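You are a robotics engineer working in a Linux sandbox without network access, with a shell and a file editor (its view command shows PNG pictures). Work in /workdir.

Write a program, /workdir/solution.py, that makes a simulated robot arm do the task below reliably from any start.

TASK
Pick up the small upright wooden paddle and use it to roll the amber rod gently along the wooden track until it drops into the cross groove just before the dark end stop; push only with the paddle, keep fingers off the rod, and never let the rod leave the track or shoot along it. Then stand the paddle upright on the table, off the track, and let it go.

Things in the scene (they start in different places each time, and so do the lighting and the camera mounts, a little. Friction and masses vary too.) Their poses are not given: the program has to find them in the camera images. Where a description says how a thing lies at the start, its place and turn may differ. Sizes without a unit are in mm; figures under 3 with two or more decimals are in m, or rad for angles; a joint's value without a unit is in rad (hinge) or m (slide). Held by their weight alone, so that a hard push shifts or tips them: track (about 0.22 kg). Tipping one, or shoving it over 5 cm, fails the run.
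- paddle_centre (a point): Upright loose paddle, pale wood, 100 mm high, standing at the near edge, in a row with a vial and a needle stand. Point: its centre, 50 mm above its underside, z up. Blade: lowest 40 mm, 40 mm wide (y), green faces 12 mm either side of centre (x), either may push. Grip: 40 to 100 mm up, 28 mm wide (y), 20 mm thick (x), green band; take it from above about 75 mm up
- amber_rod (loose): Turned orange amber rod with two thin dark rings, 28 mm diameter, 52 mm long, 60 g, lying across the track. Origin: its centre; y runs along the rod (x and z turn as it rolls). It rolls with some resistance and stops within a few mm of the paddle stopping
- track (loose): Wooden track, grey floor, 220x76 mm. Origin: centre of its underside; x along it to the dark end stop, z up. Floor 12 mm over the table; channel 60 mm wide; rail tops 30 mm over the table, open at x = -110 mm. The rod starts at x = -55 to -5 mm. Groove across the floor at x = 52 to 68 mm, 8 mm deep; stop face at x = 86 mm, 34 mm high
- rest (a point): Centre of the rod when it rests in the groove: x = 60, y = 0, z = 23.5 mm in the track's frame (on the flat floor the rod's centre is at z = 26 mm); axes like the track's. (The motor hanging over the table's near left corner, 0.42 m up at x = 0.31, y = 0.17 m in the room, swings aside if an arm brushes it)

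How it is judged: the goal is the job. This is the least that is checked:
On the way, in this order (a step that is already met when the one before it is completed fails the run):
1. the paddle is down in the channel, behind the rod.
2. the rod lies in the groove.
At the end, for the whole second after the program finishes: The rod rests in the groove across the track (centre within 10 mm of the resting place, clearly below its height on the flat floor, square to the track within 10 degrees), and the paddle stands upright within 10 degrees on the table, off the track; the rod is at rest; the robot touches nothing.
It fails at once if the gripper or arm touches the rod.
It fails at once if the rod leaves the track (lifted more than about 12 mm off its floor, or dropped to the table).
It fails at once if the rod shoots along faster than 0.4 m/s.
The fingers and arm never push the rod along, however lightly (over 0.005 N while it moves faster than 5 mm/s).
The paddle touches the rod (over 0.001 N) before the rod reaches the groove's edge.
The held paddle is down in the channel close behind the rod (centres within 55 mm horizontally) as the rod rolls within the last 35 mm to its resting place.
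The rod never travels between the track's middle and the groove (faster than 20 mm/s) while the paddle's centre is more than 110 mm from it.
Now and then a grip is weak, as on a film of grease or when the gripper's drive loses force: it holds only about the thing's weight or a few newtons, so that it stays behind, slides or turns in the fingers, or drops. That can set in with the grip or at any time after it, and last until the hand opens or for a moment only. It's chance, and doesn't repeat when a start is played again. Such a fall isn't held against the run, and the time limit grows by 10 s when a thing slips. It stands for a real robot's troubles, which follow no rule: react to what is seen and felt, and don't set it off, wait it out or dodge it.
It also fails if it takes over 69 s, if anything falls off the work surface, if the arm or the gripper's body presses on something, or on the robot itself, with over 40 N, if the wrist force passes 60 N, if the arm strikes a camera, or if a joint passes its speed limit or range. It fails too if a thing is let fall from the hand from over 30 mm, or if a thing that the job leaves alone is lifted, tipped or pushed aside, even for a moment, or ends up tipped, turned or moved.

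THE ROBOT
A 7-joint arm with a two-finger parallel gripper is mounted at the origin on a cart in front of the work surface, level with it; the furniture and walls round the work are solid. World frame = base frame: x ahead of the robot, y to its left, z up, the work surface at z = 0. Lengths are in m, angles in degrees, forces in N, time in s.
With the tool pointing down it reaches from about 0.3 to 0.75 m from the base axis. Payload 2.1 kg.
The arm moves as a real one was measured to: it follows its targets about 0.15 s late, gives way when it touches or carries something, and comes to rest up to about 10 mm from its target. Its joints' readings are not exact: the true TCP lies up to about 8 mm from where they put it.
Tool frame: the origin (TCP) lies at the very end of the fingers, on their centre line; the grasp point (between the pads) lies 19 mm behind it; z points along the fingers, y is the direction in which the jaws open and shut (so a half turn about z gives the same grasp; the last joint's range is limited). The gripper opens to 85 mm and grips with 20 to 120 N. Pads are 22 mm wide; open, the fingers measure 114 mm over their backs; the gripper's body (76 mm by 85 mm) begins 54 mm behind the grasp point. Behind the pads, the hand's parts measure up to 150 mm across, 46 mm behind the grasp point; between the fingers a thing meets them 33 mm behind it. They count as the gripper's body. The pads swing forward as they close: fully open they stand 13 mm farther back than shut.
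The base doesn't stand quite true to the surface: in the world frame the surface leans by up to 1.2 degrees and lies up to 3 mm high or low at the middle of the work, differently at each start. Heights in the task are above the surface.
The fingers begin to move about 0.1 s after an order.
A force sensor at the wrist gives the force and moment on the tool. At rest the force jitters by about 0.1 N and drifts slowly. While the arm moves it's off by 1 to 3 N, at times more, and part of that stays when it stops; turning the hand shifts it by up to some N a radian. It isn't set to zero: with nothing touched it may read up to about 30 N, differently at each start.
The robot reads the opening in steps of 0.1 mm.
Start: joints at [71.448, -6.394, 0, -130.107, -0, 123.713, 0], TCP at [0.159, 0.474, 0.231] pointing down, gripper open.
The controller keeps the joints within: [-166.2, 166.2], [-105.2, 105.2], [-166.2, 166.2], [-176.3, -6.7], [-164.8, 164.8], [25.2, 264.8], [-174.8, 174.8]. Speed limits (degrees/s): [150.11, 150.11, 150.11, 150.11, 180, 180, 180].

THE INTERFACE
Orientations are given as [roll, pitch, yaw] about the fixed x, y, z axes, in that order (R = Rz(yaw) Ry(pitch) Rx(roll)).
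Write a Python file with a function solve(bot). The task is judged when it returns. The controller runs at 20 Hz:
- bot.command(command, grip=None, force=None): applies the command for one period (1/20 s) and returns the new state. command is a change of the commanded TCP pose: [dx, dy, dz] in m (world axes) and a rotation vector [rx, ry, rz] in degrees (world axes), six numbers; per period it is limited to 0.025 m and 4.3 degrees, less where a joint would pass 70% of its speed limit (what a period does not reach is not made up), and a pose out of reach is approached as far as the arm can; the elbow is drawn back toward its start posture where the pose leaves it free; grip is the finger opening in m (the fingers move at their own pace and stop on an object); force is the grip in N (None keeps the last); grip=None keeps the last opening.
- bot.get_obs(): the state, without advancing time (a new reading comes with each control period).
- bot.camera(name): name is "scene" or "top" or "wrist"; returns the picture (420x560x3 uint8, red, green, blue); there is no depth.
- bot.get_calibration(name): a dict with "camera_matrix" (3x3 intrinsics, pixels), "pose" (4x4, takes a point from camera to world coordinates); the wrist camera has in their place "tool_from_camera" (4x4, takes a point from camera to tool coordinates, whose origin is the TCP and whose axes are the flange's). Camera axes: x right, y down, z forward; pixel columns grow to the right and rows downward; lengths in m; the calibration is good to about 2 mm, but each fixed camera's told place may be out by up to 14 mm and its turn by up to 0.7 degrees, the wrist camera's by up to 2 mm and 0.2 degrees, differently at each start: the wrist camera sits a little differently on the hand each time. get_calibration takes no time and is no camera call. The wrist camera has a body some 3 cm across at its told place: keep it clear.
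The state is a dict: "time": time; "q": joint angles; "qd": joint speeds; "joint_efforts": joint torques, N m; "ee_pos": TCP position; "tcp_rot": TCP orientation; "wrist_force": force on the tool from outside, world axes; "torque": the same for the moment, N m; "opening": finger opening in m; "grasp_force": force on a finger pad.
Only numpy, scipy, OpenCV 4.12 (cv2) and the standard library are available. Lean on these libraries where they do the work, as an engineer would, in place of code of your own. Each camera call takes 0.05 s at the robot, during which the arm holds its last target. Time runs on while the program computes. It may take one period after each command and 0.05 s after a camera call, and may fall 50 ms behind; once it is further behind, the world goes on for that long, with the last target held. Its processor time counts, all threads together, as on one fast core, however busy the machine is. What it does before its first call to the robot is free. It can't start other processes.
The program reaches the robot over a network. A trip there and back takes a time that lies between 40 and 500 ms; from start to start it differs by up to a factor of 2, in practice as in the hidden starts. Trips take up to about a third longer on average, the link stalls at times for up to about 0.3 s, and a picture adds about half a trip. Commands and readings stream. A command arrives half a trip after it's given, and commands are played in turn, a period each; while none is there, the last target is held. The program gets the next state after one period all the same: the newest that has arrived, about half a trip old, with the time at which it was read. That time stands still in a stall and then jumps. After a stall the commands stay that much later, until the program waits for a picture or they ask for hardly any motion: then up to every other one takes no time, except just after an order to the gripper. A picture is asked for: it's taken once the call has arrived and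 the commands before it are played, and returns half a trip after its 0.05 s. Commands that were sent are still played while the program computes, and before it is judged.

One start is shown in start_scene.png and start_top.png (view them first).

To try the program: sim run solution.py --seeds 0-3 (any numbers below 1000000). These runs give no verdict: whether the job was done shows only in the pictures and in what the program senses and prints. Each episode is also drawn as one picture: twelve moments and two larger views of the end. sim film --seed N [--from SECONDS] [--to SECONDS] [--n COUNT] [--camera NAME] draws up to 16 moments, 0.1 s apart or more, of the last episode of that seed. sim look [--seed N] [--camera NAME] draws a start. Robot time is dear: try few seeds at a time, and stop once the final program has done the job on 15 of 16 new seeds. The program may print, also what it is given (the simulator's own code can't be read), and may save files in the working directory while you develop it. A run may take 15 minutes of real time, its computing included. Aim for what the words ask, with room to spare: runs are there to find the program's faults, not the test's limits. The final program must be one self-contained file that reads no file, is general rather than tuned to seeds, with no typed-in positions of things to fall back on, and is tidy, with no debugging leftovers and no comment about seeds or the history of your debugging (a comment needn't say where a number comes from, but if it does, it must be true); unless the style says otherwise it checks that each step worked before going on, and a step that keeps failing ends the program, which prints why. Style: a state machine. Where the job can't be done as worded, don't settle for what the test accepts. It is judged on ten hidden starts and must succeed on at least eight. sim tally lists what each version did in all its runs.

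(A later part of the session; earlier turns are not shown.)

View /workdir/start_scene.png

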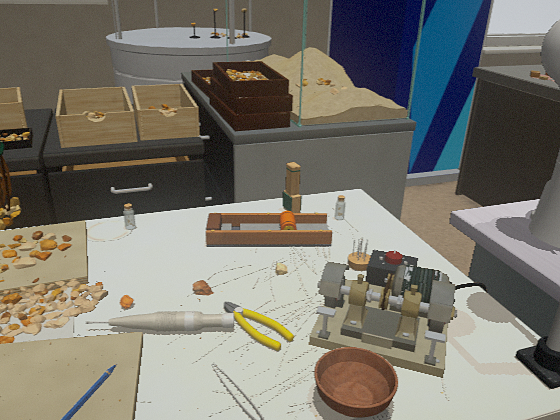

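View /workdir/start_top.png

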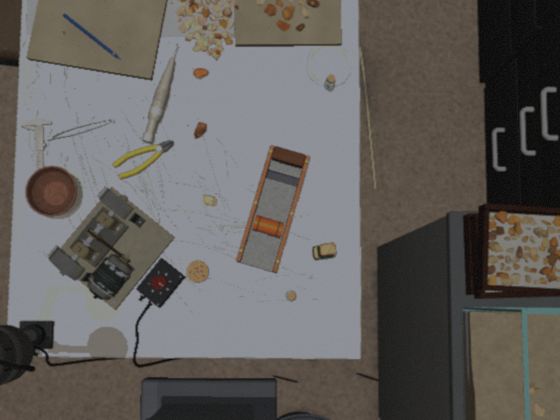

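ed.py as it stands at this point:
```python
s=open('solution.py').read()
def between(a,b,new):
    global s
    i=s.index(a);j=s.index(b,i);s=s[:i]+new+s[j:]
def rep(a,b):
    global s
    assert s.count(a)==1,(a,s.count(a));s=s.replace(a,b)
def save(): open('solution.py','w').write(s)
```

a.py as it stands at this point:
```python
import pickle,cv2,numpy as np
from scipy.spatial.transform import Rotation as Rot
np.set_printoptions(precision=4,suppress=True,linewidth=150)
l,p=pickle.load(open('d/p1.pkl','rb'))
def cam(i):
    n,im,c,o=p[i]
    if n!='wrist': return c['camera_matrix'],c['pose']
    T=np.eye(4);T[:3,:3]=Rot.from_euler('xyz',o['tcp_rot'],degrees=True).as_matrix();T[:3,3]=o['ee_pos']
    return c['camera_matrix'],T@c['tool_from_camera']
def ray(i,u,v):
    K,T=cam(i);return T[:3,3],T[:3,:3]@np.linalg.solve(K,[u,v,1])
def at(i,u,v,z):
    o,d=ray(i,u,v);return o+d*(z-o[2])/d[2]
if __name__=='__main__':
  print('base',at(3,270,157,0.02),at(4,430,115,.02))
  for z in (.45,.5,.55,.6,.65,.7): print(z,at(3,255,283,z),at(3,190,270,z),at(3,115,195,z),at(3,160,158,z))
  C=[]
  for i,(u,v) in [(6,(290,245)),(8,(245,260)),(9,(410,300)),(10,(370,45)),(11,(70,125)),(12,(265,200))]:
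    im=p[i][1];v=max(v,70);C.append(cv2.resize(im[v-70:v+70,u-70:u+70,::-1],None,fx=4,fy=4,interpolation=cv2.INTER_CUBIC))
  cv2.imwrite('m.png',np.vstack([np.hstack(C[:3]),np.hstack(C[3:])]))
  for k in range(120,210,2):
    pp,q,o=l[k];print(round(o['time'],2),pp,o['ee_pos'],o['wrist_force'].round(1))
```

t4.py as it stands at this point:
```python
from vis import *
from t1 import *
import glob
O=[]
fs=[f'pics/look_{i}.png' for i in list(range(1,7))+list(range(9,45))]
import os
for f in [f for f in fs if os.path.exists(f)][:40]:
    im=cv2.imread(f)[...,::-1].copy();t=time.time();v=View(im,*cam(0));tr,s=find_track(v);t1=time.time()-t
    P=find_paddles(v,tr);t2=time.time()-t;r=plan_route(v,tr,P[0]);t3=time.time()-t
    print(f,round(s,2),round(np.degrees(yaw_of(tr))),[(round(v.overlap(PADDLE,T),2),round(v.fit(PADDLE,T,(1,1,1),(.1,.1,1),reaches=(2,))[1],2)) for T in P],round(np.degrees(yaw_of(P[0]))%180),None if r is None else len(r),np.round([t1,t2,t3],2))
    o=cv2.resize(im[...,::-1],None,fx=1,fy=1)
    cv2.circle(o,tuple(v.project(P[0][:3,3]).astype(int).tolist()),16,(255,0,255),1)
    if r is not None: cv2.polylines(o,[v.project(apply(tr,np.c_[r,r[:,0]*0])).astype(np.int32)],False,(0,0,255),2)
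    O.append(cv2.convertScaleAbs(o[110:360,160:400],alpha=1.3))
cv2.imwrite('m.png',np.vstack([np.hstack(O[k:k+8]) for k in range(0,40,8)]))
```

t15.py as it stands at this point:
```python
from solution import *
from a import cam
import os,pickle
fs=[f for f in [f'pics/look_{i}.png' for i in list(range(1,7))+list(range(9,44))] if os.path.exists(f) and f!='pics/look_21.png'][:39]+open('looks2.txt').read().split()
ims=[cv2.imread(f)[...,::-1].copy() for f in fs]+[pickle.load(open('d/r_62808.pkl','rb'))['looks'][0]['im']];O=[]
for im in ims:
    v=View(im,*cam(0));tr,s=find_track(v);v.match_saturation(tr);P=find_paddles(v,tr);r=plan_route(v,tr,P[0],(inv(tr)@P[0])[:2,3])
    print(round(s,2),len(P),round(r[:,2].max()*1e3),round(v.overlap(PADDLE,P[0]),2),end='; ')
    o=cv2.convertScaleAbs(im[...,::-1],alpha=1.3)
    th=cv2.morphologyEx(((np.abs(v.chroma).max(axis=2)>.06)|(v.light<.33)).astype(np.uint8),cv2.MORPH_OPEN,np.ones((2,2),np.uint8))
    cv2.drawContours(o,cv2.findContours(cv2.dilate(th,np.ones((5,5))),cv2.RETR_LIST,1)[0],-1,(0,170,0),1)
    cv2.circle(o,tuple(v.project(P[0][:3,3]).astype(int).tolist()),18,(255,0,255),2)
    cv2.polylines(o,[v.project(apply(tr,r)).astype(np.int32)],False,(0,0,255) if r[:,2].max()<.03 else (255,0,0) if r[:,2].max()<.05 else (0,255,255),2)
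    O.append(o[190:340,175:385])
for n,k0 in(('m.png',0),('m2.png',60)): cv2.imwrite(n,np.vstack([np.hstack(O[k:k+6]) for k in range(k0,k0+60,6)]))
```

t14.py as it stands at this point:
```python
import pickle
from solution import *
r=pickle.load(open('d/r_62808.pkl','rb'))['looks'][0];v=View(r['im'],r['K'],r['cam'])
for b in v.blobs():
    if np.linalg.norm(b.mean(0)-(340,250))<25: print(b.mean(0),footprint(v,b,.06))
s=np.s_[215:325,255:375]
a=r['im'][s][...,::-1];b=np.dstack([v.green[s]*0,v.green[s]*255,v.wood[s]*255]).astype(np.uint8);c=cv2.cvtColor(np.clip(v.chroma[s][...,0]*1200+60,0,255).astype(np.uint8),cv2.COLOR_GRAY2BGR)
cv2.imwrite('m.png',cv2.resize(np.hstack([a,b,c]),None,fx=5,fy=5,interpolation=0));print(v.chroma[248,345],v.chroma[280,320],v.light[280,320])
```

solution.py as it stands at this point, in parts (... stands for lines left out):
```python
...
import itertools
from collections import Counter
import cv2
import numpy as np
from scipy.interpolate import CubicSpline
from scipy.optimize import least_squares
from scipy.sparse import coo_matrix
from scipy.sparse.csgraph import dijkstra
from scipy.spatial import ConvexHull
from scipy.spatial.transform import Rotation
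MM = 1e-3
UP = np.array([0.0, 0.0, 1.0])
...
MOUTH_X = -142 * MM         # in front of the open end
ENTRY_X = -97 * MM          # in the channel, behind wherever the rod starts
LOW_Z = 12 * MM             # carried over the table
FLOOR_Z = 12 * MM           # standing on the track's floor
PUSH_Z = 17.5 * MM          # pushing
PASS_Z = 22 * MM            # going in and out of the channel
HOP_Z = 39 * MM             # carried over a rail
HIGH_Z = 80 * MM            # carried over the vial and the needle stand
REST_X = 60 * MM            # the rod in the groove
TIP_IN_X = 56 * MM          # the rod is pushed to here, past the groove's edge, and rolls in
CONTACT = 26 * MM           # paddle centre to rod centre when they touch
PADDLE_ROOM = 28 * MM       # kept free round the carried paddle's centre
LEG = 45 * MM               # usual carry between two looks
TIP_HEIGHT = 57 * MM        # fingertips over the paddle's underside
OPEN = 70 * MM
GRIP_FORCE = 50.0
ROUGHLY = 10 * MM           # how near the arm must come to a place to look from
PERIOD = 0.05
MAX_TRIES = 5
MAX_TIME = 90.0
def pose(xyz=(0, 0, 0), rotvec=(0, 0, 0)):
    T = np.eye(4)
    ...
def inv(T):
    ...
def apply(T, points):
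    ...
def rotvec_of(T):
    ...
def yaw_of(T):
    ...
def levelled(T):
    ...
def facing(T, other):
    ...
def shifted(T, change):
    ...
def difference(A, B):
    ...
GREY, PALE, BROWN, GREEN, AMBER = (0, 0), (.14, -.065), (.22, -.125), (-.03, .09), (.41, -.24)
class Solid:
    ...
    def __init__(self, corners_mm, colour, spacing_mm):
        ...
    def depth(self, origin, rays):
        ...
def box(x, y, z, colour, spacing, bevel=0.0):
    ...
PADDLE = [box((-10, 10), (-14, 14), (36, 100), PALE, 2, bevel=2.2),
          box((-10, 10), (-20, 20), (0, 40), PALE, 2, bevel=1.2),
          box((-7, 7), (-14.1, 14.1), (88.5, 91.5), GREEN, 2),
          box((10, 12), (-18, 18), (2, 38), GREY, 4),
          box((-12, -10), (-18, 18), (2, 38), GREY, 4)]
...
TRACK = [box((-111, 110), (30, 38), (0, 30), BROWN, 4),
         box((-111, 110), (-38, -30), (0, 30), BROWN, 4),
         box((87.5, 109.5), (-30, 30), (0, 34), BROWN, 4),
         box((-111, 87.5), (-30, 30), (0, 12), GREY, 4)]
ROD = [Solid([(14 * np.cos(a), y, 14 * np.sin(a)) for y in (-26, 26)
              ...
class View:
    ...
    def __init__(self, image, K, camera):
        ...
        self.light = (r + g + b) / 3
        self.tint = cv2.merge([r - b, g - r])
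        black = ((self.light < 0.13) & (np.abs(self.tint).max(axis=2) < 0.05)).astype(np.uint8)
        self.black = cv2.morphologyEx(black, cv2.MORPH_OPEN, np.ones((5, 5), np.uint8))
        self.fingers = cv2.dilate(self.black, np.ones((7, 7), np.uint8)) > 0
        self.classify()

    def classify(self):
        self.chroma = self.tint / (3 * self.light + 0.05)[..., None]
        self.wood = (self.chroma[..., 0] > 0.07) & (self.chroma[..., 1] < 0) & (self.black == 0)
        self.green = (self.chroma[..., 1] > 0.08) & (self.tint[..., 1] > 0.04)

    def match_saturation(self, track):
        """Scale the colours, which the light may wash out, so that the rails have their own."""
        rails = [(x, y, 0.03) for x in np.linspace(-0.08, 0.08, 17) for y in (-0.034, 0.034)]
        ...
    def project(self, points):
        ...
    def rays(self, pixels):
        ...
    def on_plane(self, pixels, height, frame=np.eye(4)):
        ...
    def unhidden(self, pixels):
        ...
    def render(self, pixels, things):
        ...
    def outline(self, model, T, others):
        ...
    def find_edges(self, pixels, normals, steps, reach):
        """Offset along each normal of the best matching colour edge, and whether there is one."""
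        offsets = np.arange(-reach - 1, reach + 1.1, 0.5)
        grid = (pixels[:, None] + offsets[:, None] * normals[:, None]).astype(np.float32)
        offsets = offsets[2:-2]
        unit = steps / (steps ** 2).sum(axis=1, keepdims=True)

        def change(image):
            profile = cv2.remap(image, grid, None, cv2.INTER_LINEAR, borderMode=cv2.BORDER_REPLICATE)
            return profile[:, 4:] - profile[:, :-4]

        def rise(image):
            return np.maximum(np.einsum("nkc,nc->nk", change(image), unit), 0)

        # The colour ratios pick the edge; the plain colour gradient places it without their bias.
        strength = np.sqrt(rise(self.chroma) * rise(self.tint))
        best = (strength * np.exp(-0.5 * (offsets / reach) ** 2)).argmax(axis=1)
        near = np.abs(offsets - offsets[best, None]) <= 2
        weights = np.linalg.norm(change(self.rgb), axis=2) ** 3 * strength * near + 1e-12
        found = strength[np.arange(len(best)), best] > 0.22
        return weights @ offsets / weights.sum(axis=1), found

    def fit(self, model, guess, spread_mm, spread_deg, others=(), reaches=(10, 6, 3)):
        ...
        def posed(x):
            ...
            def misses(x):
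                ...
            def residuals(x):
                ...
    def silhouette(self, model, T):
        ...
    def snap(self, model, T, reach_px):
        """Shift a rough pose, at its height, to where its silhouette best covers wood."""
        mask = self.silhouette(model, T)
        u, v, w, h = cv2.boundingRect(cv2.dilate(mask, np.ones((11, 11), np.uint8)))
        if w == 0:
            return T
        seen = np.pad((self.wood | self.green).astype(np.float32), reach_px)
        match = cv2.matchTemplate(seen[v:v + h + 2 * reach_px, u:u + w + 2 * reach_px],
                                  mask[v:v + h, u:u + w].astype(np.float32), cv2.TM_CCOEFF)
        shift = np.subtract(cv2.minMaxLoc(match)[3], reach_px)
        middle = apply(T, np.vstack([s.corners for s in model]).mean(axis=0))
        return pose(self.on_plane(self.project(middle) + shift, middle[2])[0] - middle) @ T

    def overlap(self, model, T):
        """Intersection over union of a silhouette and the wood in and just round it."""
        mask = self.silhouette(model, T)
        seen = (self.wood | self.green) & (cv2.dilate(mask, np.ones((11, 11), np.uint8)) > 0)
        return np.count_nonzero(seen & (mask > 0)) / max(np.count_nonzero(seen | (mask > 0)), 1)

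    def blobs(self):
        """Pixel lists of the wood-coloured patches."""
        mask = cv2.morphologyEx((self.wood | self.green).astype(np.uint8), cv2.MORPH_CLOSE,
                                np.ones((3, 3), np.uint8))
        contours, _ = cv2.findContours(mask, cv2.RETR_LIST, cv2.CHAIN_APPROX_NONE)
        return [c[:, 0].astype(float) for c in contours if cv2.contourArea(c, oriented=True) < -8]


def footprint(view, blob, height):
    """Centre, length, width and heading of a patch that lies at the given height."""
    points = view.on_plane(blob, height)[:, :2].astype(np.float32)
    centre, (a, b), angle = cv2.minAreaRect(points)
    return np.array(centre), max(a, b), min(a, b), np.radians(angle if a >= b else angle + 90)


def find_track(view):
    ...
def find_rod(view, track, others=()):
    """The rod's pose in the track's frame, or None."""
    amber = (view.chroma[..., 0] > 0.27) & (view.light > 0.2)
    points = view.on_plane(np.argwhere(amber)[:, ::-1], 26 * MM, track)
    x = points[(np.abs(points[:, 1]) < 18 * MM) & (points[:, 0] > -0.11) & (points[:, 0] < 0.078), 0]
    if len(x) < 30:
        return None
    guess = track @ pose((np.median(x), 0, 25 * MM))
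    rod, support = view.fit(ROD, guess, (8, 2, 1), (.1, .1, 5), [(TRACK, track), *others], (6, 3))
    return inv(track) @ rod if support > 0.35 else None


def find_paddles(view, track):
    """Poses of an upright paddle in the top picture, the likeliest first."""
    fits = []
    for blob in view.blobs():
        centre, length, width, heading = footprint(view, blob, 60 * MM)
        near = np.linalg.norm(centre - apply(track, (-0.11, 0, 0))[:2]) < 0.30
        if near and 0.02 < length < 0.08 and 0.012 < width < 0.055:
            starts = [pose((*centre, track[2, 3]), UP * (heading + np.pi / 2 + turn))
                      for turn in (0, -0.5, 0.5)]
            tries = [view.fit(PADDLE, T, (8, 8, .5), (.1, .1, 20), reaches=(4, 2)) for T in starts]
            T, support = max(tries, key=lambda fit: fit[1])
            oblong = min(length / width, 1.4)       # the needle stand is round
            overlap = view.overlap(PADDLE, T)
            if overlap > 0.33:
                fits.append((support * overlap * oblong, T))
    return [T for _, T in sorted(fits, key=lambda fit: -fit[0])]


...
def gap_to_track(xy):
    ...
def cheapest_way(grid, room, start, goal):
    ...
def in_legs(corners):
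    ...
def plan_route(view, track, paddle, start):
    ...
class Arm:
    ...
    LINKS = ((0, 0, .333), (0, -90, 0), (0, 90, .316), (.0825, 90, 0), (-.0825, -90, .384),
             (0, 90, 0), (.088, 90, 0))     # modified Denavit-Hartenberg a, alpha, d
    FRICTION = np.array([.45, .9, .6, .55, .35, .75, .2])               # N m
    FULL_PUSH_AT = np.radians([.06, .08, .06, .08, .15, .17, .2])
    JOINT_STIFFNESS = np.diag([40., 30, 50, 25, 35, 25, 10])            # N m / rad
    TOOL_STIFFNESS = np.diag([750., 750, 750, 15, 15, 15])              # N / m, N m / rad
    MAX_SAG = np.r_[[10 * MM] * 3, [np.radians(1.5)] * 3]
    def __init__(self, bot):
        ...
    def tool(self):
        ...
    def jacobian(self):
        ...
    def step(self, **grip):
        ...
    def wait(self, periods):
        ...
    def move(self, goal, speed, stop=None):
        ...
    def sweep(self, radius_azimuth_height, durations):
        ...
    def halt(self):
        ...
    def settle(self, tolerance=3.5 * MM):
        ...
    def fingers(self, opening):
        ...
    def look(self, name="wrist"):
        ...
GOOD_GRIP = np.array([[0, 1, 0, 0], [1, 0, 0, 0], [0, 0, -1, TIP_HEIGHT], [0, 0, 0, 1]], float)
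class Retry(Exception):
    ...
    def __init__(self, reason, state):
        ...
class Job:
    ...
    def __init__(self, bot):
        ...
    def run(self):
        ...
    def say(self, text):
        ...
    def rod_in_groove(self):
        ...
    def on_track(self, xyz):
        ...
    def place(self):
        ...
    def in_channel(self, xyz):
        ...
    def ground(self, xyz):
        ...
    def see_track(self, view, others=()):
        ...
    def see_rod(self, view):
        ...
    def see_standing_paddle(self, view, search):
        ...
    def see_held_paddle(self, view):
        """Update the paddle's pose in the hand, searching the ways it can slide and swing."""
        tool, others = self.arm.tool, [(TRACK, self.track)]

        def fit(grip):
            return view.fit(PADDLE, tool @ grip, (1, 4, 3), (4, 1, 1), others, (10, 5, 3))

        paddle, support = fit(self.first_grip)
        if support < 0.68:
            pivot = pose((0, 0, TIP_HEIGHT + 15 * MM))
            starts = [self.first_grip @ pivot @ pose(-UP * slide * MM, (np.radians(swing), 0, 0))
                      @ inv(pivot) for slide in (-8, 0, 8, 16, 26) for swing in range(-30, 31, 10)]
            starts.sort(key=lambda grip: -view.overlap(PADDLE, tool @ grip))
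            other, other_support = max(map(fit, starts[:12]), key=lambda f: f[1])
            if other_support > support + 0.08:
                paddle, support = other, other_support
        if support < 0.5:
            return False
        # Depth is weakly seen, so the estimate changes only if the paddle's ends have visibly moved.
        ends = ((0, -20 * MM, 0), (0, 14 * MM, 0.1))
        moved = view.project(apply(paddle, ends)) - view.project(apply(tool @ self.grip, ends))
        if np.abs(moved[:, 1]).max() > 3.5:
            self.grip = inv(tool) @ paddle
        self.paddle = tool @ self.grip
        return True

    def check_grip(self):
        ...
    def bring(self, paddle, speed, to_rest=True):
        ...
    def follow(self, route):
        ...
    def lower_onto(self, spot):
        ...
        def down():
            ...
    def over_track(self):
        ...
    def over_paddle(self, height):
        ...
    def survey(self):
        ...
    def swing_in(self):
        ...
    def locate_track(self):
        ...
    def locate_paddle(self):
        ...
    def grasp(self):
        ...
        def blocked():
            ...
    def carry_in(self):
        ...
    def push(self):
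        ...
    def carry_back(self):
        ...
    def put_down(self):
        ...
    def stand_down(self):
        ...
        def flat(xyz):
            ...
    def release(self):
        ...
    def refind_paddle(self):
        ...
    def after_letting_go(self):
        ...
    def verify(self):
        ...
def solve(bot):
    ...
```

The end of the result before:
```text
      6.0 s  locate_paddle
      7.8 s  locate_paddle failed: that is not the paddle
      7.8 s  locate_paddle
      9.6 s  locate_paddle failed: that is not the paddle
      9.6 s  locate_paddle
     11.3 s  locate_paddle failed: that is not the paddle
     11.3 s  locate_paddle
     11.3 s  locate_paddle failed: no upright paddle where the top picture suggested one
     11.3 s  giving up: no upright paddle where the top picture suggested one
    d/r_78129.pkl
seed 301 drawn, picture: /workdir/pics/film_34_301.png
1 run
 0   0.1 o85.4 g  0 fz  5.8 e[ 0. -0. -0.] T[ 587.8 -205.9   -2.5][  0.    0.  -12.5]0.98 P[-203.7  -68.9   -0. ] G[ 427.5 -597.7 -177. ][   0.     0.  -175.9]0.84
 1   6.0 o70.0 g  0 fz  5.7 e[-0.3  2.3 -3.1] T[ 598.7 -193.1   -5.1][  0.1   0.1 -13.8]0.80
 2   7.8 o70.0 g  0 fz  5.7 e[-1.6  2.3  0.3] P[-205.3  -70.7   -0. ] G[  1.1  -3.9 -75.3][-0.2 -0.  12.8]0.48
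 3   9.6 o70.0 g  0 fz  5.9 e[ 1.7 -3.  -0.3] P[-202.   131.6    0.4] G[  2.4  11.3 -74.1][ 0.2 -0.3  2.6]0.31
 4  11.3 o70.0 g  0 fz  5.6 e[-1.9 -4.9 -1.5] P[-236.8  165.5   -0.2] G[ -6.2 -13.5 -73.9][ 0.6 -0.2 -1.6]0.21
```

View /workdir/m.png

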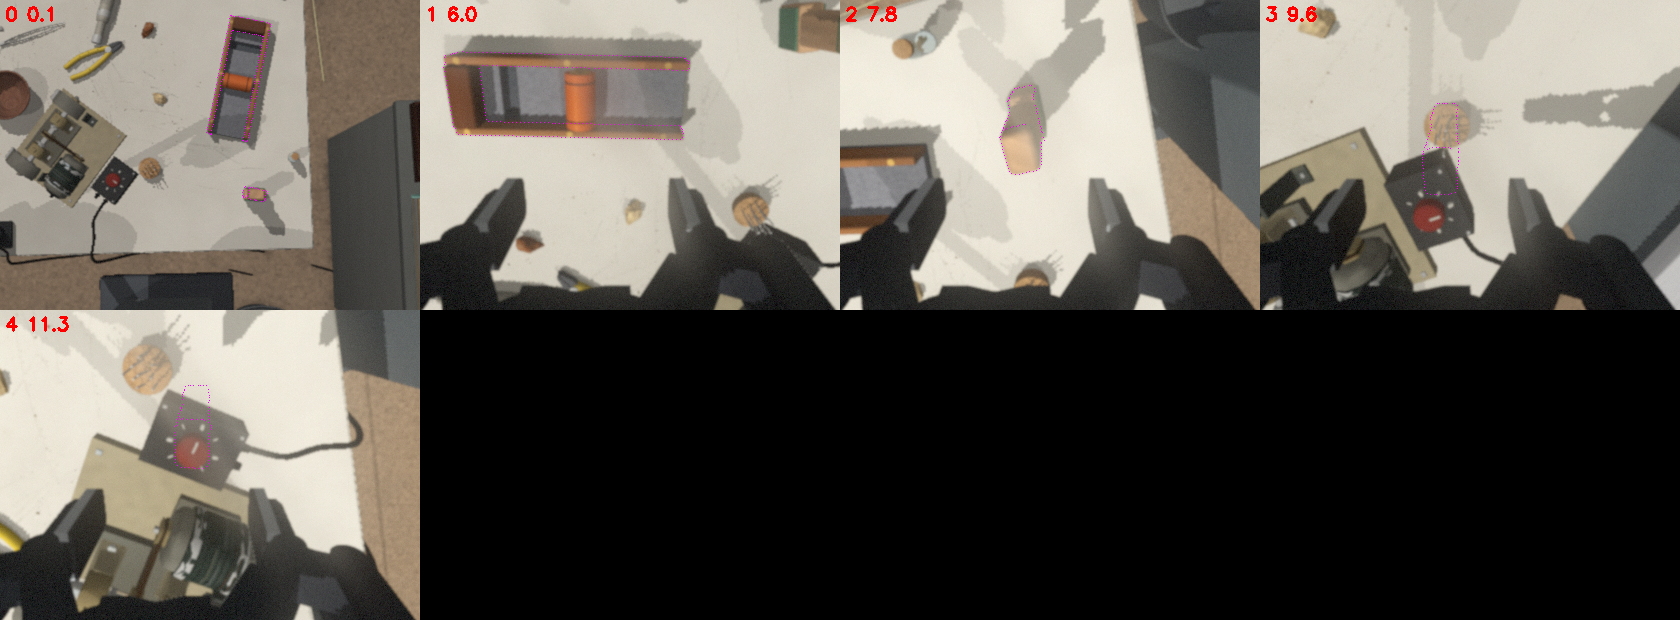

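```bash
cd /workdir; for s in 301 $(seq 40 118); do sim look --seed $s --camera wrist | cut -d' ' -f2; done > looks3.txt; python3 - <<'E'
import cv2,numpy as np,pickle
I=[cv2.resize(cv2.imread(f),(187,140),interpolation=cv2.INTER_AREA) for f in open('looks3.txt').read().split()]
cv2.imwrite('m.png',np.vstack([np.hstack(I[k:k+10]) for k in range(0,80,10)]))
L=pickle.load(open('d/r_78129.pkl','rb'))
cv2.imwrite('m2.png',cv2.resize(np.hstack([L['looks'][i]['im'][...,::-1] for i in (1,2)]),None,fx=1.7,fy=1.7))
E
```

View /workdir/m.png

View /workdir/m2.png

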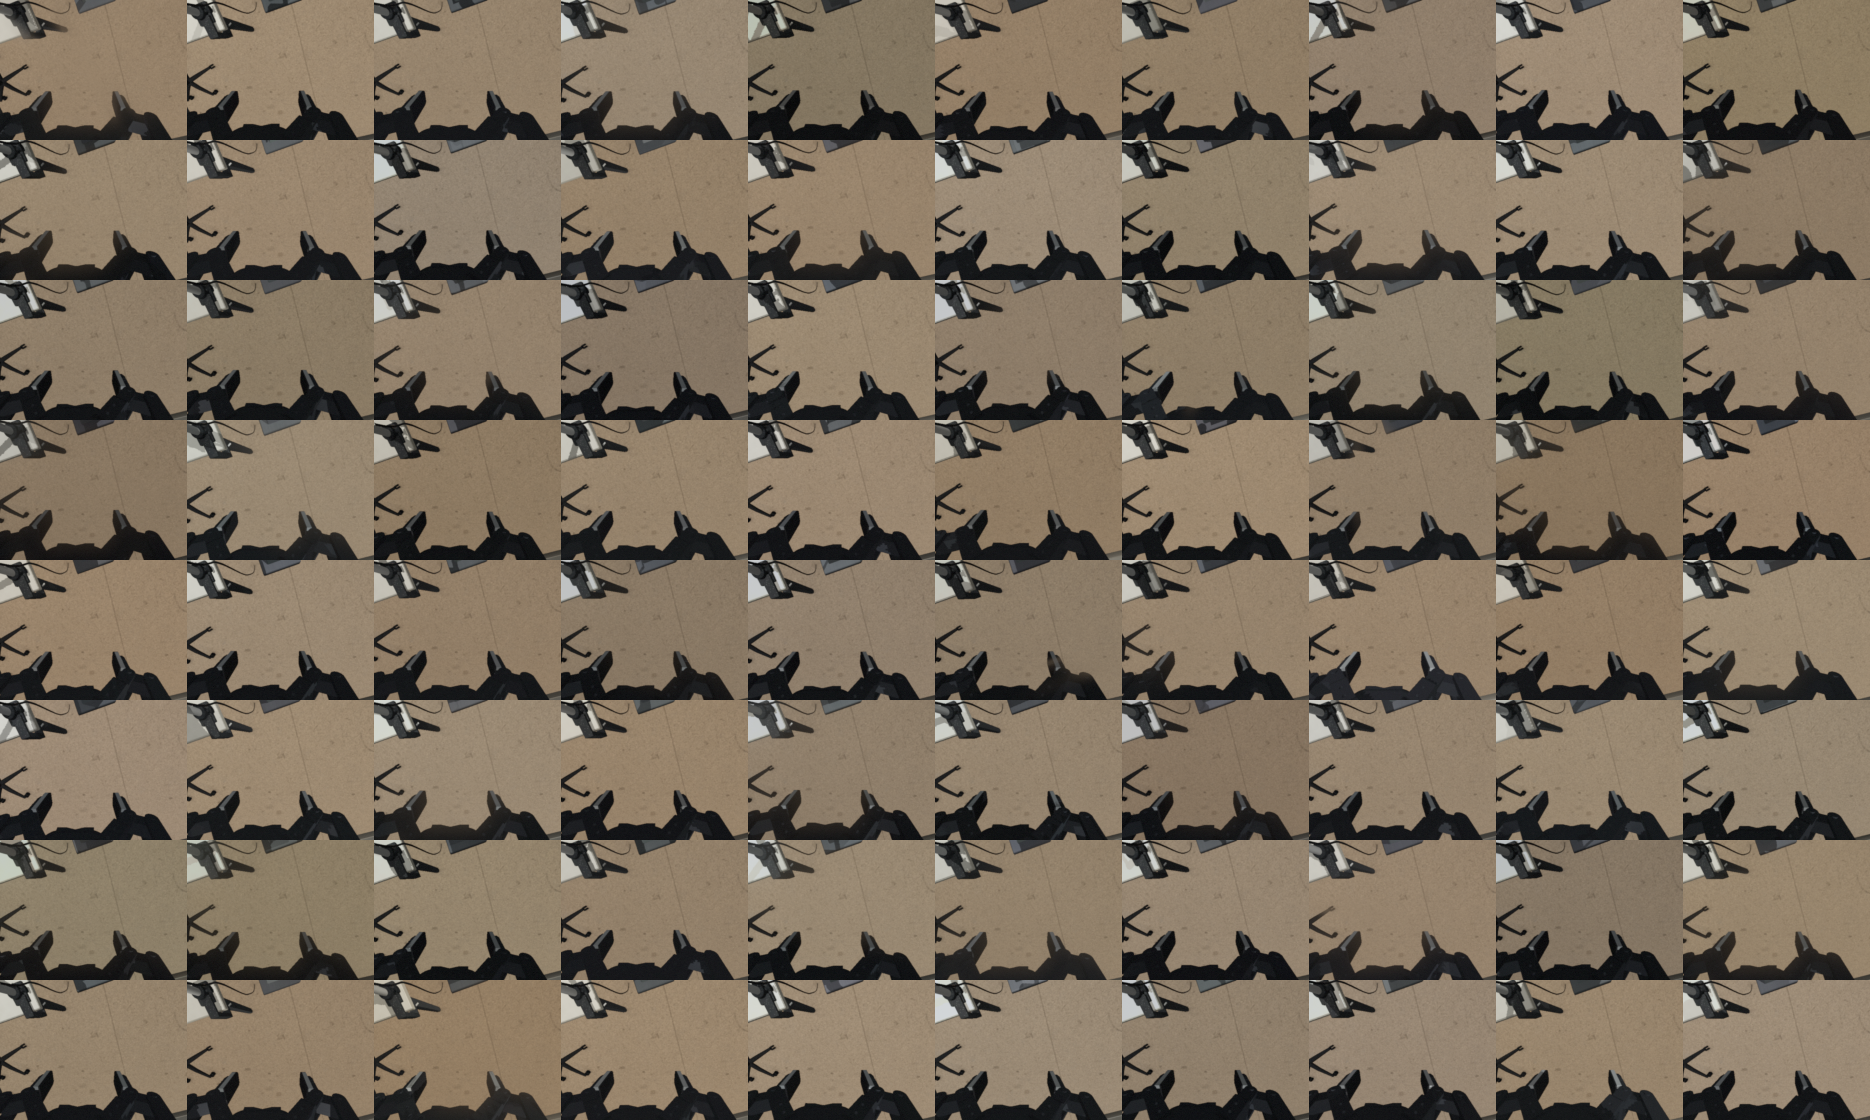

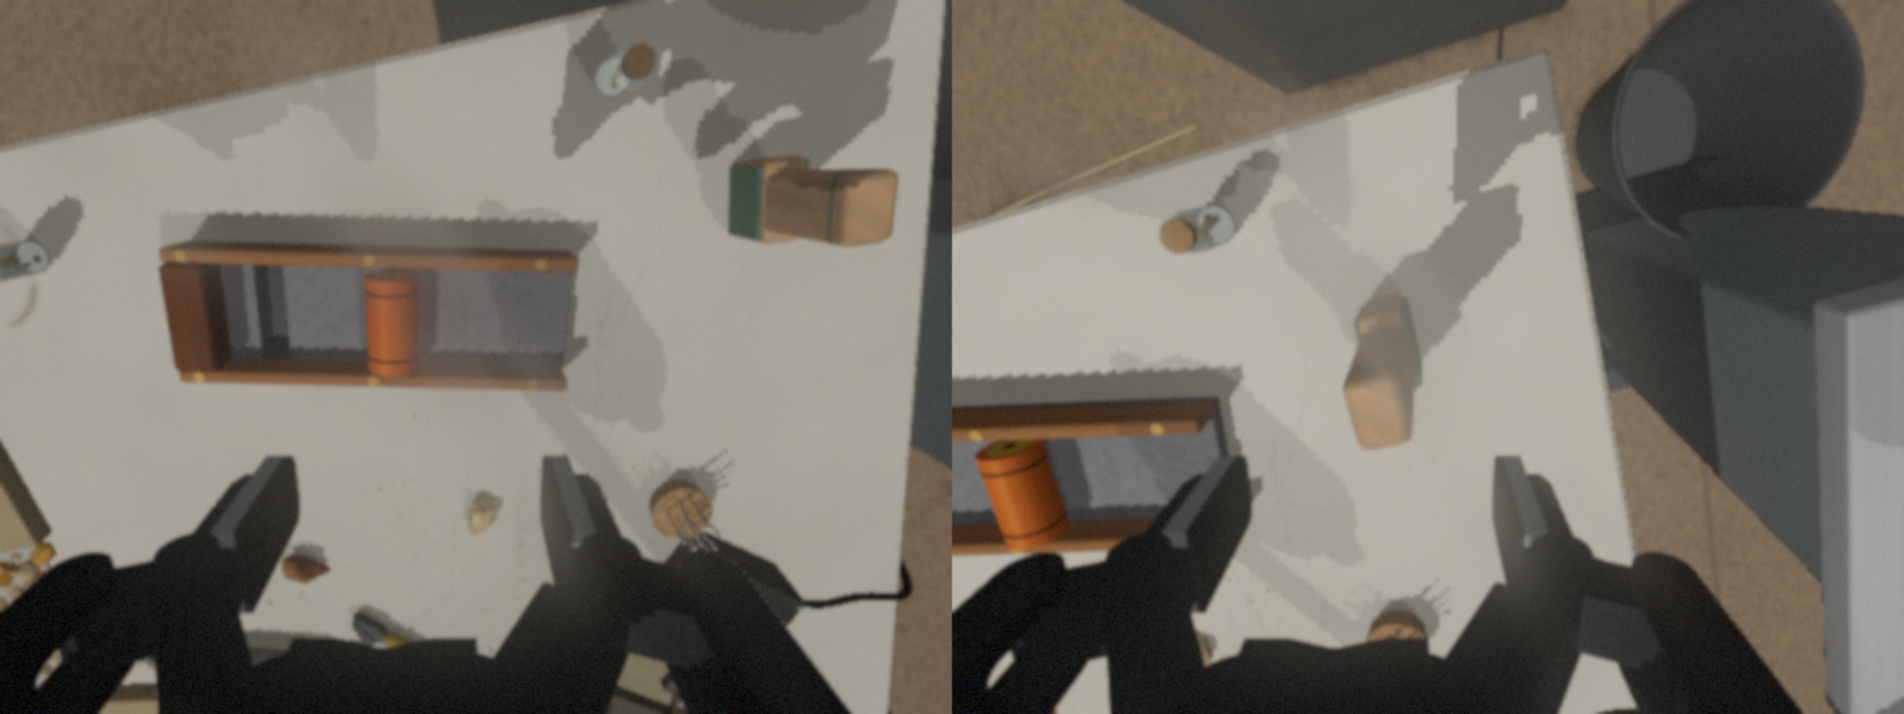

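```bash
cd /workdir; cp solution.py v2.py; python3 - <<'E'
from ed import *
rep("""        self.wood = (self.chroma[..., 0] > 0.07) & (self.chroma[..., 1] < 0) & (self.black == 0)
        self.green = (self.chroma[..., 1] > 0.08) & (self.tint[..., 1] > 0.04)
""","""        warm = np.clip((self.chroma[..., 0] - 0.035) / 0.06, 0, 1)
        warm *= (self.chroma[..., 1] < 0) & (self.black == 0)
        green = (self.chroma[..., 1] > 0.08) & (self.tint[..., 1] > 0.04)
        self.wood = np.maximum(warm, green)
""")
rep("    def classify(self):\n","    def classify(self):\n        \"\"\"Colour ratios, and from 0 to 1 how much each pixel looks like wood, bare or green.\"\"\"\n")
rep("np.pad((self.wood | self.green).astype(np.float32), reach_px)","np.pad(self.wood, reach_px)")
between("        mask = self.silhouette(model, T)\n        seen = (self.wood | self.green) &","    def blobs",'''        mask = self.silhouette(model, T)
        inside = self.wood[mask > 0].sum()
        near = self.wood[cv2.dilate(mask, np.ones((11, 11), np.uint8)) > 0].sum()
        return inside / max(np.count_nonzero(mask) + near - inside, 1)

''')
between("    def blobs","def footprint",'''    def blobs(self):
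        """Outlines of the wood-coloured patches, the plain ones and then the faint ones too."""
        outlines = []
        for level in (0.6, 0.15):
            mask = (self.wood > level).astype(np.uint8)
            mask = cv2.morphologyEx(mask, cv2.MORPH_CLOSE, np.ones((3, 3), np.uint8))
            outlines += cv2.findContours(mask, cv2.RETR_LIST, cv2.CHAIN_APPROX_NONE)[0]
        return [c[:, 0].astype(float) for c in outlines if cv2.contourArea(c, oriented=True) < -25]


''')
rep("""    return [T for _, T in sorted(fits, key=lambda fit: -fit[0])]""","""    paddles = []
    for _, T in sorted(fits, key=lambda fit: -fit[0]):
        if all(np.linalg.norm(T[:2, 3] - other[:2, 3]) > 20 * MM for other in paddles):
            paddles.append(T)
    return paddles""")
rep("best] > 0.22","best] > THR")
rep("MM = 1e-3\n","MM = 1e-3\nimport os;THR=float(os.environ.get('THR',.11))\n")
between("    amber = (view","    rod, support",'''    x, y = np.meshgrid(np.arange(-95, 77) * MM, np.arange(-16, 5, 4) * MM)
    pixels = view.project(apply(track, np.dstack([x, y, np.full(x.shape, 26 * MM)])))
    warmth = cv2.remap(view.chroma[..., 0], pixels.astype(np.float32), None, cv2.INTER_LINEAR)
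    warmth[np.isfinite(view.render(pixels, others)[1]).reshape(x.shape)] = 0
    along = np.convolve(warmth.mean(axis=0), np.ones(25), mode="same")
    guess = track @ pose((x[0, along.argmax()], 0, 25 * MM))
''')
save()
E
cat > t16.py <<'E'
import pickle,sys,importlib
S=importlib.import_module(sys.argv[1]);globals().update(vars(S));A=float(sys.argv[2])
np.set_printoptions(precision=2,suppress=True,linewidth=200)
def smudge(im,a,c=(265,250),s=90):
    y,x=np.mgrid[:420,:560];w=(a*np.exp(-((x-c[0])**2+(y-c[1])**2)/2/s/s))[...,None];f=im.astype(np.float32)
    b=cv2.resize(cv2.GaussianBlur(f[::4,::4],(0,0),14),(560,420))
    return np.clip(cv2.GaussianBlur(f,(0,0),.7)*(1-w)+b*w+np.random.randn(420,560,3)*1.5,0,255).astype(np.uint8) if a else im
R=dict(stand=[],held=[],track=[],rod=[],decoy=[],wrong=[])
for f in 's5 r_5209 r_21619 r_19209 r_87127 r_50116 r_78129 r_62808'.split():
    L=pickle.load(open(f'd/{f}.pkl','rb'));tr=L['looks'][1]['fits'][0][1]
    for i,r in list(enumerate(L['looks']))[1:]:
        b={}
        for k,T,s in r['fits']:
            if k not in b or s>b[k][1]: b[k]=(T,s)
        dec=f=='r_62808' and i>1 or f=='r_78129' and i>2
        if 'R' not in b and i>4 and i%2: continue
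        if f=='r_5209' and i in(6,7): continue
        v=View(smudge(r['im'],0 if f=='r_78129' or dec else A),r['K'],r['cam']);ot=[(TRACK,tr)]
        if 'P' in b:
            P=b['P'][0]
            if r['state']['opening']>.03:
                g=levelled(P)@pose((.003,-.004,0),(0,0,.1));T,s=max((v.fit(PADDLE,x,(10,10,3),(.9,.9,15),ot,(10,5,3)) for x in [g]+[v.snap(PADDLE,g@pose(rotvec=UP*t),25) for t in(0,.5,-.5)]),key=lambda x:x[1])
                R['decoy' if dec else 'stand'].append((s,np.linalg.norm((T-P)[:3,3])*1e3))
            else:
                T,s=v.fit(PADDLE,P,(1,4,3),(4,1,1),ot,(10,5,3));R['held'].append((s,np.linalg.norm((T-P)[:3,3])*1e3))
                T,s=v.fit(PADDLE,P@pose((0,0,.012)),(1,4,3),(4,1,1),ot,(10,5,3));e=np.linalg.norm((T-P)[:3,3])*1e3
                if e>5:R['wrong'].append((s,e))
        if 'R' in b or i==1:
            o=[(PADDLE,b['P'][0])] if 'P' in b else []
            T,s=v.fit(TRACK,levelled(b['T'][0]),(2,4,3),(.5,.5,2),o,(10,5,3));R['track'].append((s,np.linalg.norm((T-b['T'][0])[:3,3])*1e3))
            if 'R' in b:
                x=find_rod(v,T,o);R['rod'].append((x is not None,99 if x is None else abs(x[0,3]-(inv(b['T'][0])@b['R'][0])[0,3])*1e3))
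print(sys.argv[1:],getattr(S,'THR',''))
for k,x in R.items():
    x=np.array(x);print('  ',k,len(x),np.percentile(x[:,0],[0,10,50,100]),'err',np.percentile(x[:,1],[50,90,100]))
E
export OMP_NUM_THREADS=1; python3 t16.py v2 .6 >a1 & THR=.11 python3 t16.py solution .6 >a2 & THR=.11 python3 t16.py solution 0 >a3 & THR=.07 python3 t16.py solution .6 >a4; wait; cat a1 a2 a3 a4
```

```text
['v2', '.6'] 
   stand 27 [0.4  0.42 0.56 0.77] err [0.7  3.23 5.59]
   held 71 [0.42 0.51 0.69 0.85] err [1.01 2.23 3.85]
   track 42 [0.3  0.41 0.73 0.95] err [0.84 1.4  2.18]
   rod 34 [0. 0. 0. 1.] err [99. 99. 99.]
   decoy 5 [0.19 0.19 0.22 0.24] err [0.59 1.24 1.27]
   wrong 71 [0.2  0.26 0.35 0.56] err [11.29 11.92 12.46]
['solution', '.6'] 0.11
   stand 27 [0.77 0.79 0.92 0.98] err [0.95 3.66 5.68]
   held 71 [0.78 0.84 0.9  0.97] err [0.73 2.28 3.87]
   track 42 [0.41 0.58 0.87 1.  ] err [0.92 1.19 1.57]
   rod 34 [1. 1. 1. 1.] err [0.24 0.61 2.35]
   decoy 5 [0.2  0.21 0.23 0.27] err [0.66 1.31 1.67]
   wrong 71 [0.28 0.41 0.52 0.74] err [10.71 11.79 12.4 ]
['solution', '0'] 0.11
   stand 27 [0.82 0.87 0.96 0.99] err [0.87 3.96 5.97]
   held 71 [0.76 0.86 0.92 0.99] err [0.76 2.22 3.09]
   track 42 [0.42 0.64 0.89 1.  ] err [0.98 1.24 1.51]
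   rod 34 [1. 1. 1. 1.] err [0.24 0.7  2.24]
   decoy 5 [0.2  0.21 0.23 0.27] err [0.66 1.31 1.67]
   wrong 71 [0.38 0.44 0.59 0.69] err [10.98 11.71 12.54]
['solution', '.6'] 0.07
   stand 27 [0.79 0.87 0.94 0.99] err [0.86 3.68 5.66]
   held 71 [0.8  0.84 0.9  0.96] err [0.65 2.32 3.95]
   track 42 [0.48 0.61 0.89 1.  ] err [0.92 1.22 1.55]
   rod 34 [1. 1. 1. 1.] err [0.29 0.73 2.31]
   decoy 5 [0.23 0.23 0.25 0.31] err [ 4.78 16.1  21.61]
   wrong 71 [0.34 0.39 0.54 0.7 ] err [10.81 11.68 12.38]
```

```bash
cd /workdir; python3 - <<'E'
from ed import *
rep("\nimport os;THR=float(os.environ.get('THR',.11))","")
rep("best] > THR","best] > 0.1    # low, as a smudged lens dims edges")
rep("if support < 0.68:","if support < 0.8:")
save()
E
cat > t17.py <<'E'
import v2,os,pickle,time
from solution import *
from a import cam
def smudge(im,a,c,s=70):
    y,x=np.mgrid[:420,:560];w=(a*np.exp(-((x-c[0])**2+(y-c[1])**2)/2/s/s))[...,None];f=im.astype(np.float32)
    return (f*(1-w)+cv2.resize(cv2.GaussianBlur(f[::4,::4],(0,0),14),(560,420))*w).astype(np.uint8)
fs=[f for f in [f'pics/look_{i}.png' for i in list(range(1,7))+list(range(9,44))] if os.path.exists(f) and f!='pics/look_21.png'][:39]+open('looks2.txt').read().split()
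ims=[cv2.imread(f)[...,::-1].copy() for f in fs]+[pickle.load(open('d/r_62808.pkl','rb'))['looks'][0]['im']]
from collections import Counter
C=Counter();tt=[]
for im in ims:
    v=v2.View(im,*cam(0));t0,_=v2.find_track(v);v.match_saturation(t0);P0=v2.find_paddles(v,t0)[0]
    for a in (0,.5):
        i2=smudge(im,a,v.project(P0[:3,3]));t=time.time();w=View(i2,*cam(0));tr,s=find_track(w)
        ok=tr is not None and s>.5 and np.linalg.norm((tr-t0)[:2,3])<.006 and tr[:3,0]@t0[:3,0]>.99
        if not ok: C[a,'notrack']+=1;continue
        w.match_saturation(tr);P=find_paddles(w,tr);tt.append(time.time()-t)
        rk=[i for i,T in enumerate(P) if np.linalg.norm((T-P0)[:2,3])<.012]
        C[a,'rank',rk[0] if rk else None]+=1
        if rk: C[a,'z',round(plan_route(w,tr,P[rk[0]],(inv(tr)@P0)[:2,3])[:,2].max()*1e3)]+=1
print(sorted(C.items(),key=str),np.mean(tt),np.max(tt))
E
OMP_NUM_THREADS=1 python3 t17.py; grep -n "os\.\|THR\|\.green" solution.py
```

```text
[((0, 'rank', 0), 120), ((0, 'z', 22), 96), ((0, 'z', 39), 24), ((0.5, 'rank', 0), 117), ((0.5, 'rank', 1), 3), ((0.5, 'z', 22), 96), ((0.5, 'z', 39), 24)] 0.5355906794468562 1.1191937923431396
155:    """One picture with its camera pose, reduced to white-balanced colour ratios."""
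```

```bash
cd /workdir; G='^seed.*(ran|fail|err)|peaks|failed|giving|done|s    rod|Error'; (sim run solution.py --seeds 301; sim run solution.py --seeds 206) > f4.txt; grep -E "$G" f4.txt; if [ $(grep -c "done:" f4.txt) = 2 ]; then sim run solution.py --seeds 400-407 > f5.txt; grep -E "$G" f5.txt; fi
```

```text
seed 301: ran (36.98 s, 1.48 s of it while the program computed)
  peaks (forces smoothed over 0.04 s; joint_speed as a share of its limit): {'wrist_N': 3.53, 'joint_speed': 0.56}
     35.7 s    rod at 60.1 mm
     35.7 s  done: the rod is in the groove and the paddle stands on the table
seed 206: ran (43.73 s, 1.4 s of it while the program computed)
  peaks (forces smoothed over 0.04 s; joint_speed as a share of its limit): {'wrist_N': 3.45, 'joint_speed': 0.57}
     42.4 s    rod at 59.7 mm
     42.4 s  done: the rod is in the groove and the paddle stands on the table
seed 400: ran (45.61 s, 1.56 s of it while the program computed)
  peaks (forces smoothed over 0.04 s; joint_speed as a share of its limit): {'wrist_N': 3.52, 'joint_speed': 0.54}
     44.2 s    rod at 59.7 mm
     44.2 s  done: the rod is in the groove and the paddle stands on the table
seed 401: ran (38.5 s, 1.43 s of it while the program computed)
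  peaks (forces smoothed over 0.04 s; joint_speed as a share of its limit): {'wrist_N': 4.49, 'joint_speed': 0.47}
     37.2 s    rod at 59.9 mm
     37.2 s  done: the rod is in the groove and the paddle stands on the table
seed 402: ran (36.54 s, 1.41 s of it while the program computed)
  peaks (forces smoothed over 0.04 s; joint_speed as a share of its limit): {'wrist_N': 3.84, 'joint_speed': 0.53}
     35.2 s    rod at 59.3 mm
     35.2 s  done: the rod is in the groove and the paddle stands on the table
seed 403: ran (36.52 s, 1.18 s of it while the program computed)
  peaks (forces smoothed over 0.04 s; joint_speed as a share of its limit): {'wrist_N': 3.42, 'joint_speed': 0.58}
     35.2 s    rod at 59.9 mm
     35.2 s  done: the rod is in the groove and the paddle stands on the table
seed 404: ran (38.71 s, 1.23 s of it while the program computed)
  peaks (forces smoothed over 0.04 s; joint_speed as a share of its limit): {'wrist_N': 2.11, 'joint_speed': 0.61}
     37.4 s    rod at 59.4 mm
     37.4 s  done: the rod is in the groove and the paddle stands on the table
seed 405: ran (35.33 s, 1.12 s of it while the program computed)
  peaks (forces smoothed over 0.04 s; joint_speed as a share of its limit): {'wrist_N': 3.32, 'joint_speed': 0.59}
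     34.0 s    rod at 59.3 mm
     34.0 s  done: the rod is in the groove and the paddle stands on the table
seed 406: ran (39.49 s, 1.14 s of it while the program computed)
  peaks (forces smoothed over 0.04 s; joint_speed as a share of its limit): {'wrist_N': 3.87, 'joint_speed': 0.61}
     38.1 s    rod at 59.7 mm
     38.1 s  done: the rod is in the groove and the paddle stands on the table
seed 407: ran (40.48 s, 0.73 s of it while the program computed)
  peaks (forces smoothed over 0.04 s; joint_speed as a share of its limit): {'wrist_N': 3.08, 'joint_speed': 0.62}
     39.1 s    rod at 59.3 mm
     39.1 s  done: the rod is in the groove and the paddle stands on the table
```

```bash
cd /workdir; G='^seed.*(ran|fail|err)|peaks|failed|giving|done|s    rod|Error'; sim run solution.py --seeds 408-415 > f6.txt; grep -E "$G" f6.txt; sim tally | tail -6; python3 - <<'E'
import cv2,glob,numpy as np
I=[cv2.resize(cv2.imread(glob.glob(f'pics/film_*_{s}.png')[0])[675:,:600],(440,330),interpolation=cv2.INTER_AREA) for s in range(400,416)]
cv2.imwrite('m.png',np.vstack([np.hstack(I[k:k+4]) for k in range(0,16,4)]))
E
```

View /workdir/m.png

```text
seed 408: ran (35.12 s, 1.27 s of it while the program computed)
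  peaks (forces smoothed over 0.04 s; joint_speed as a share of its limit): {'wrist_N': 3.29, 'joint_speed': 0.62}
     33.8 s    rod at 59.7 mm
     33.8 s  done: the rod is in the groove and the paddle stands on the table
seed 409: ran (39.68 s, 1.58 s of it while the program computed)
  peaks (forces smoothed over 0.04 s; joint_speed as a share of its limit): {'wrist_N': 3.51, 'joint_speed': 0.49}
     38.3 s    rod at 59.5 mm
     38.3 s  done: the rod is in the groove and the paddle stands on the table
seed 410: ran (42.55 s, 1.2 s of it while the program computed)
  peaks (forces smoothed over 0.04 s; joint_speed as a share of its limit): {'wrist_N': 6.42, 'joint_speed': 0.54}
     41.2 s    rod at 59.8 mm
     41.2 s  done: the rod is in the groove and the paddle stands on the table
seed 411: ran (42.61 s, 1.43 s of it while the program computed)
  peaks (forces smoothed over 0.04 s; joint_speed as a share of its limit): {'wrist_N': 3.83, 'joint_speed': 0.48}
     41.2 s    rod at 59.4 mm
     41.2 s  done: the rod is in the groove and the paddle stands on the table
seed 412: ran (46.66 s, 1.09 s of it while the program computed)
  peaks (forces smoothed over 0.04 s; joint_speed as a share of its limit): {'wrist_N': 4.04, 'joint_speed': 0.47}
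     45.3 s    rod at 59.8 mm
     45.3 s  done: the rod is in the groove and the paddle stands on the table
seed 413: ran (45.53 s, 1.09 s of it while the program computed)
  peaks (forces smoothed over 0.04 s; joint_speed as a share of its limit): {'wrist_N': 5.34, 'joint_speed': 0.59}
     44.2 s    rod at 59.5 mm
     44.2 s  done: the rod is in the groove and the paddle stands on the table
seed 414: ran (41.4 s, 1.1 s of it while the program computed)
  peaks (forces smoothed over 0.04 s; joint_speed as a share of its limit): {'wrist_N': 3.07, 'joint_speed': 0.61}
     40.0 s    rod at 59.3 mm
     40.0 s  done: the rod is in the groove and the paddle stands on the table
seed 415: ran (39.71 s, 1.25 s of it while the program computed)
  peaks (forces smoothed over 0.04 s; joint_speed as a share of its limit): {'wrist_N': 3.54, 'joint_speed': 0.67}
     38.4 s    rod at 59.4 mm
     38.4 s  done: the rod is in the groove and the paddle stands on the table
version 8, solution.py: 4 runs, on seeds 100-103; peak wrist force 5 N, highest fall 0 mm, largest shift of a thing to be left alone 0 mm
version 9, solution.py: 11 runs, on seeds 200-210; peak wrist force 5 N, highest fall 0 mm, largest shift of a thing to be left alone 0 mm
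version 10, dev.py: 1 runs, on seeds 206; peak wrist force 2 N, highest fall 0 mm, largest shift of a thing to be left alone 0 mm
version 11, solution.py: 8 runs, on seeds 300-307; peak wrist force 7 N, highest fall 0 mm, largest shift of a thing to be left alone 0 mm
version 12, dev.py: 1 runs, on seeds 301; peak wrist force 2 N, highest fall 0 mm, largest shift of a thing to be left alone 0 mm
version 13, solution.py as it stands: 18 runs, on seeds 206,301,400-415; peak wrist force 6 N, highest fall 0 mm, largest shift of a thing to be left alone 0 mm
```

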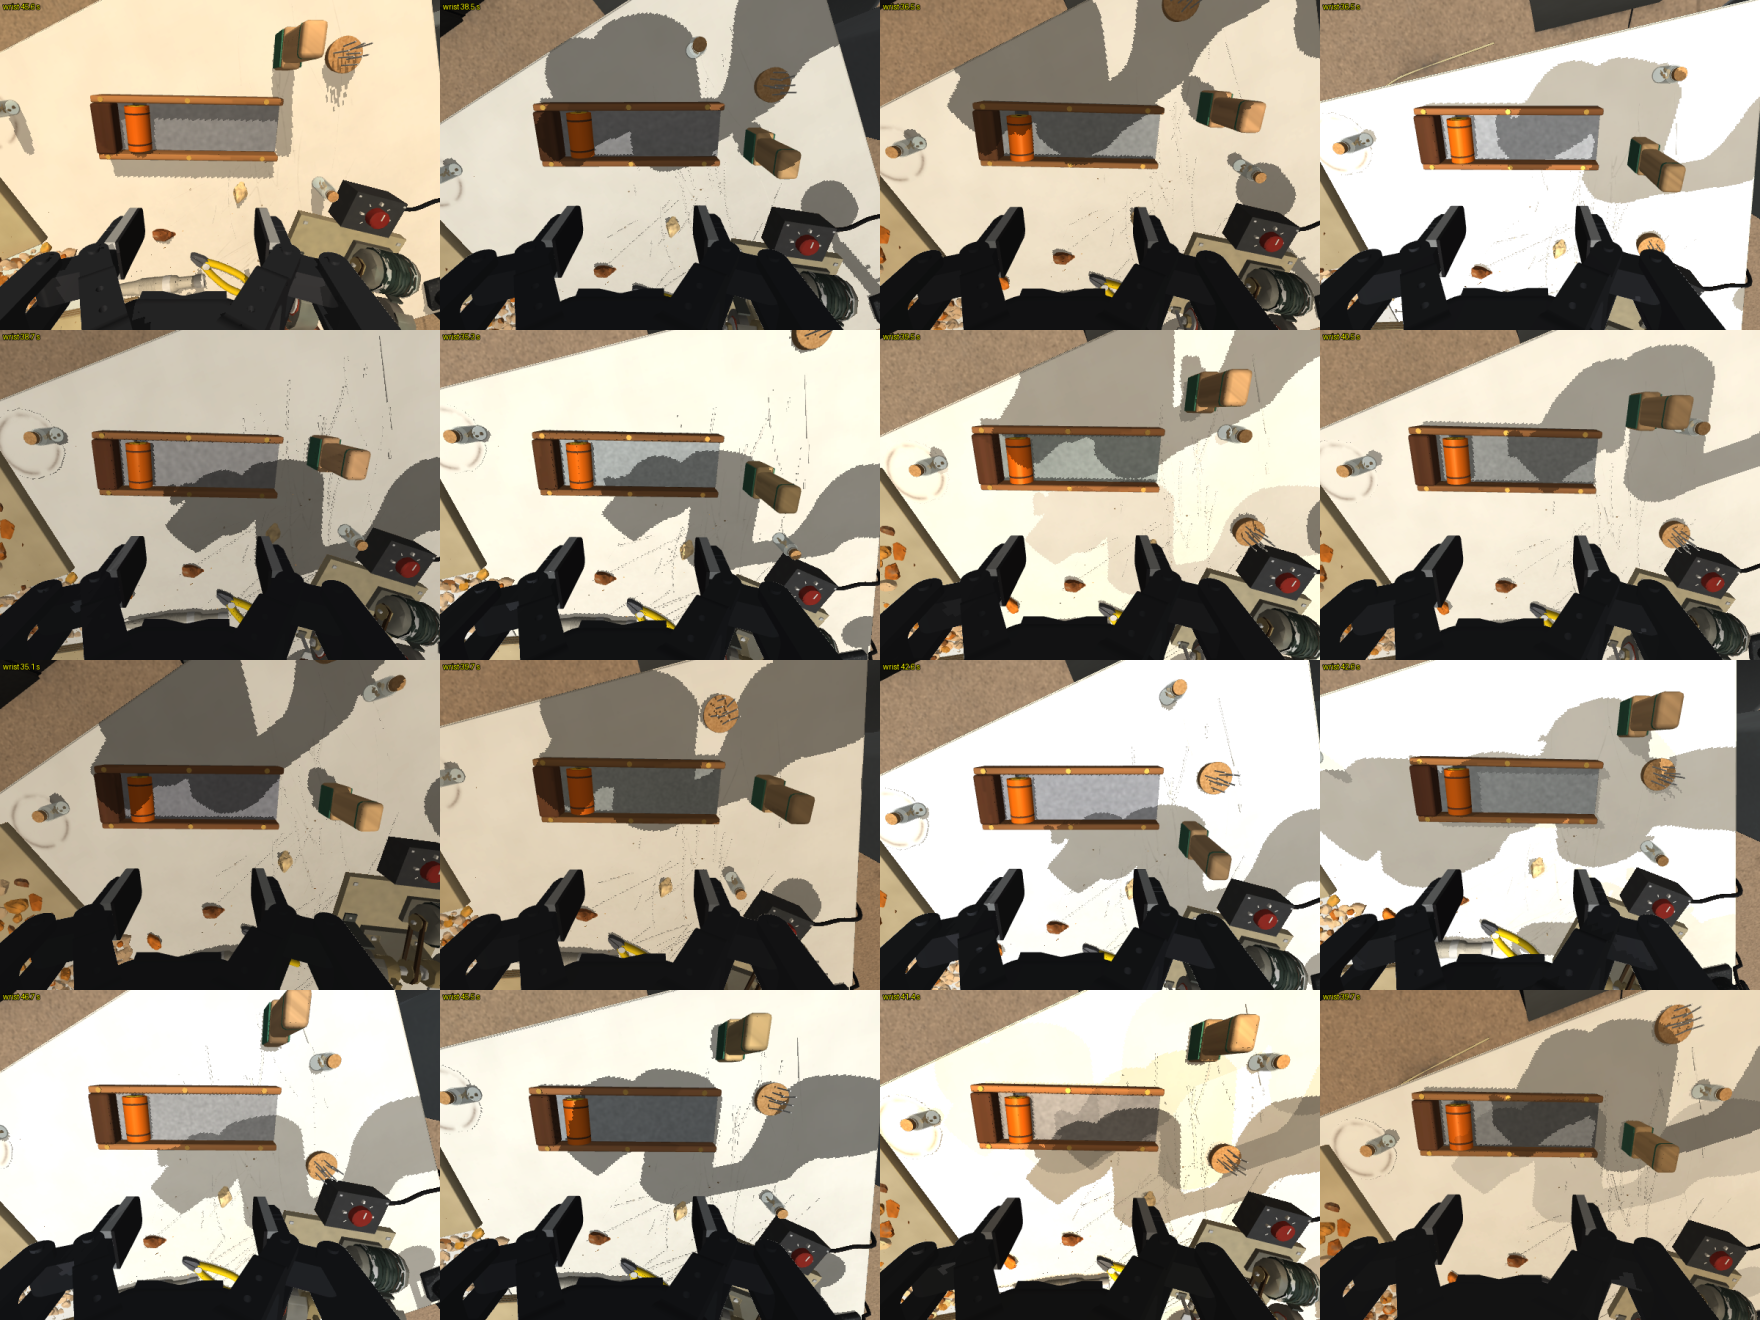

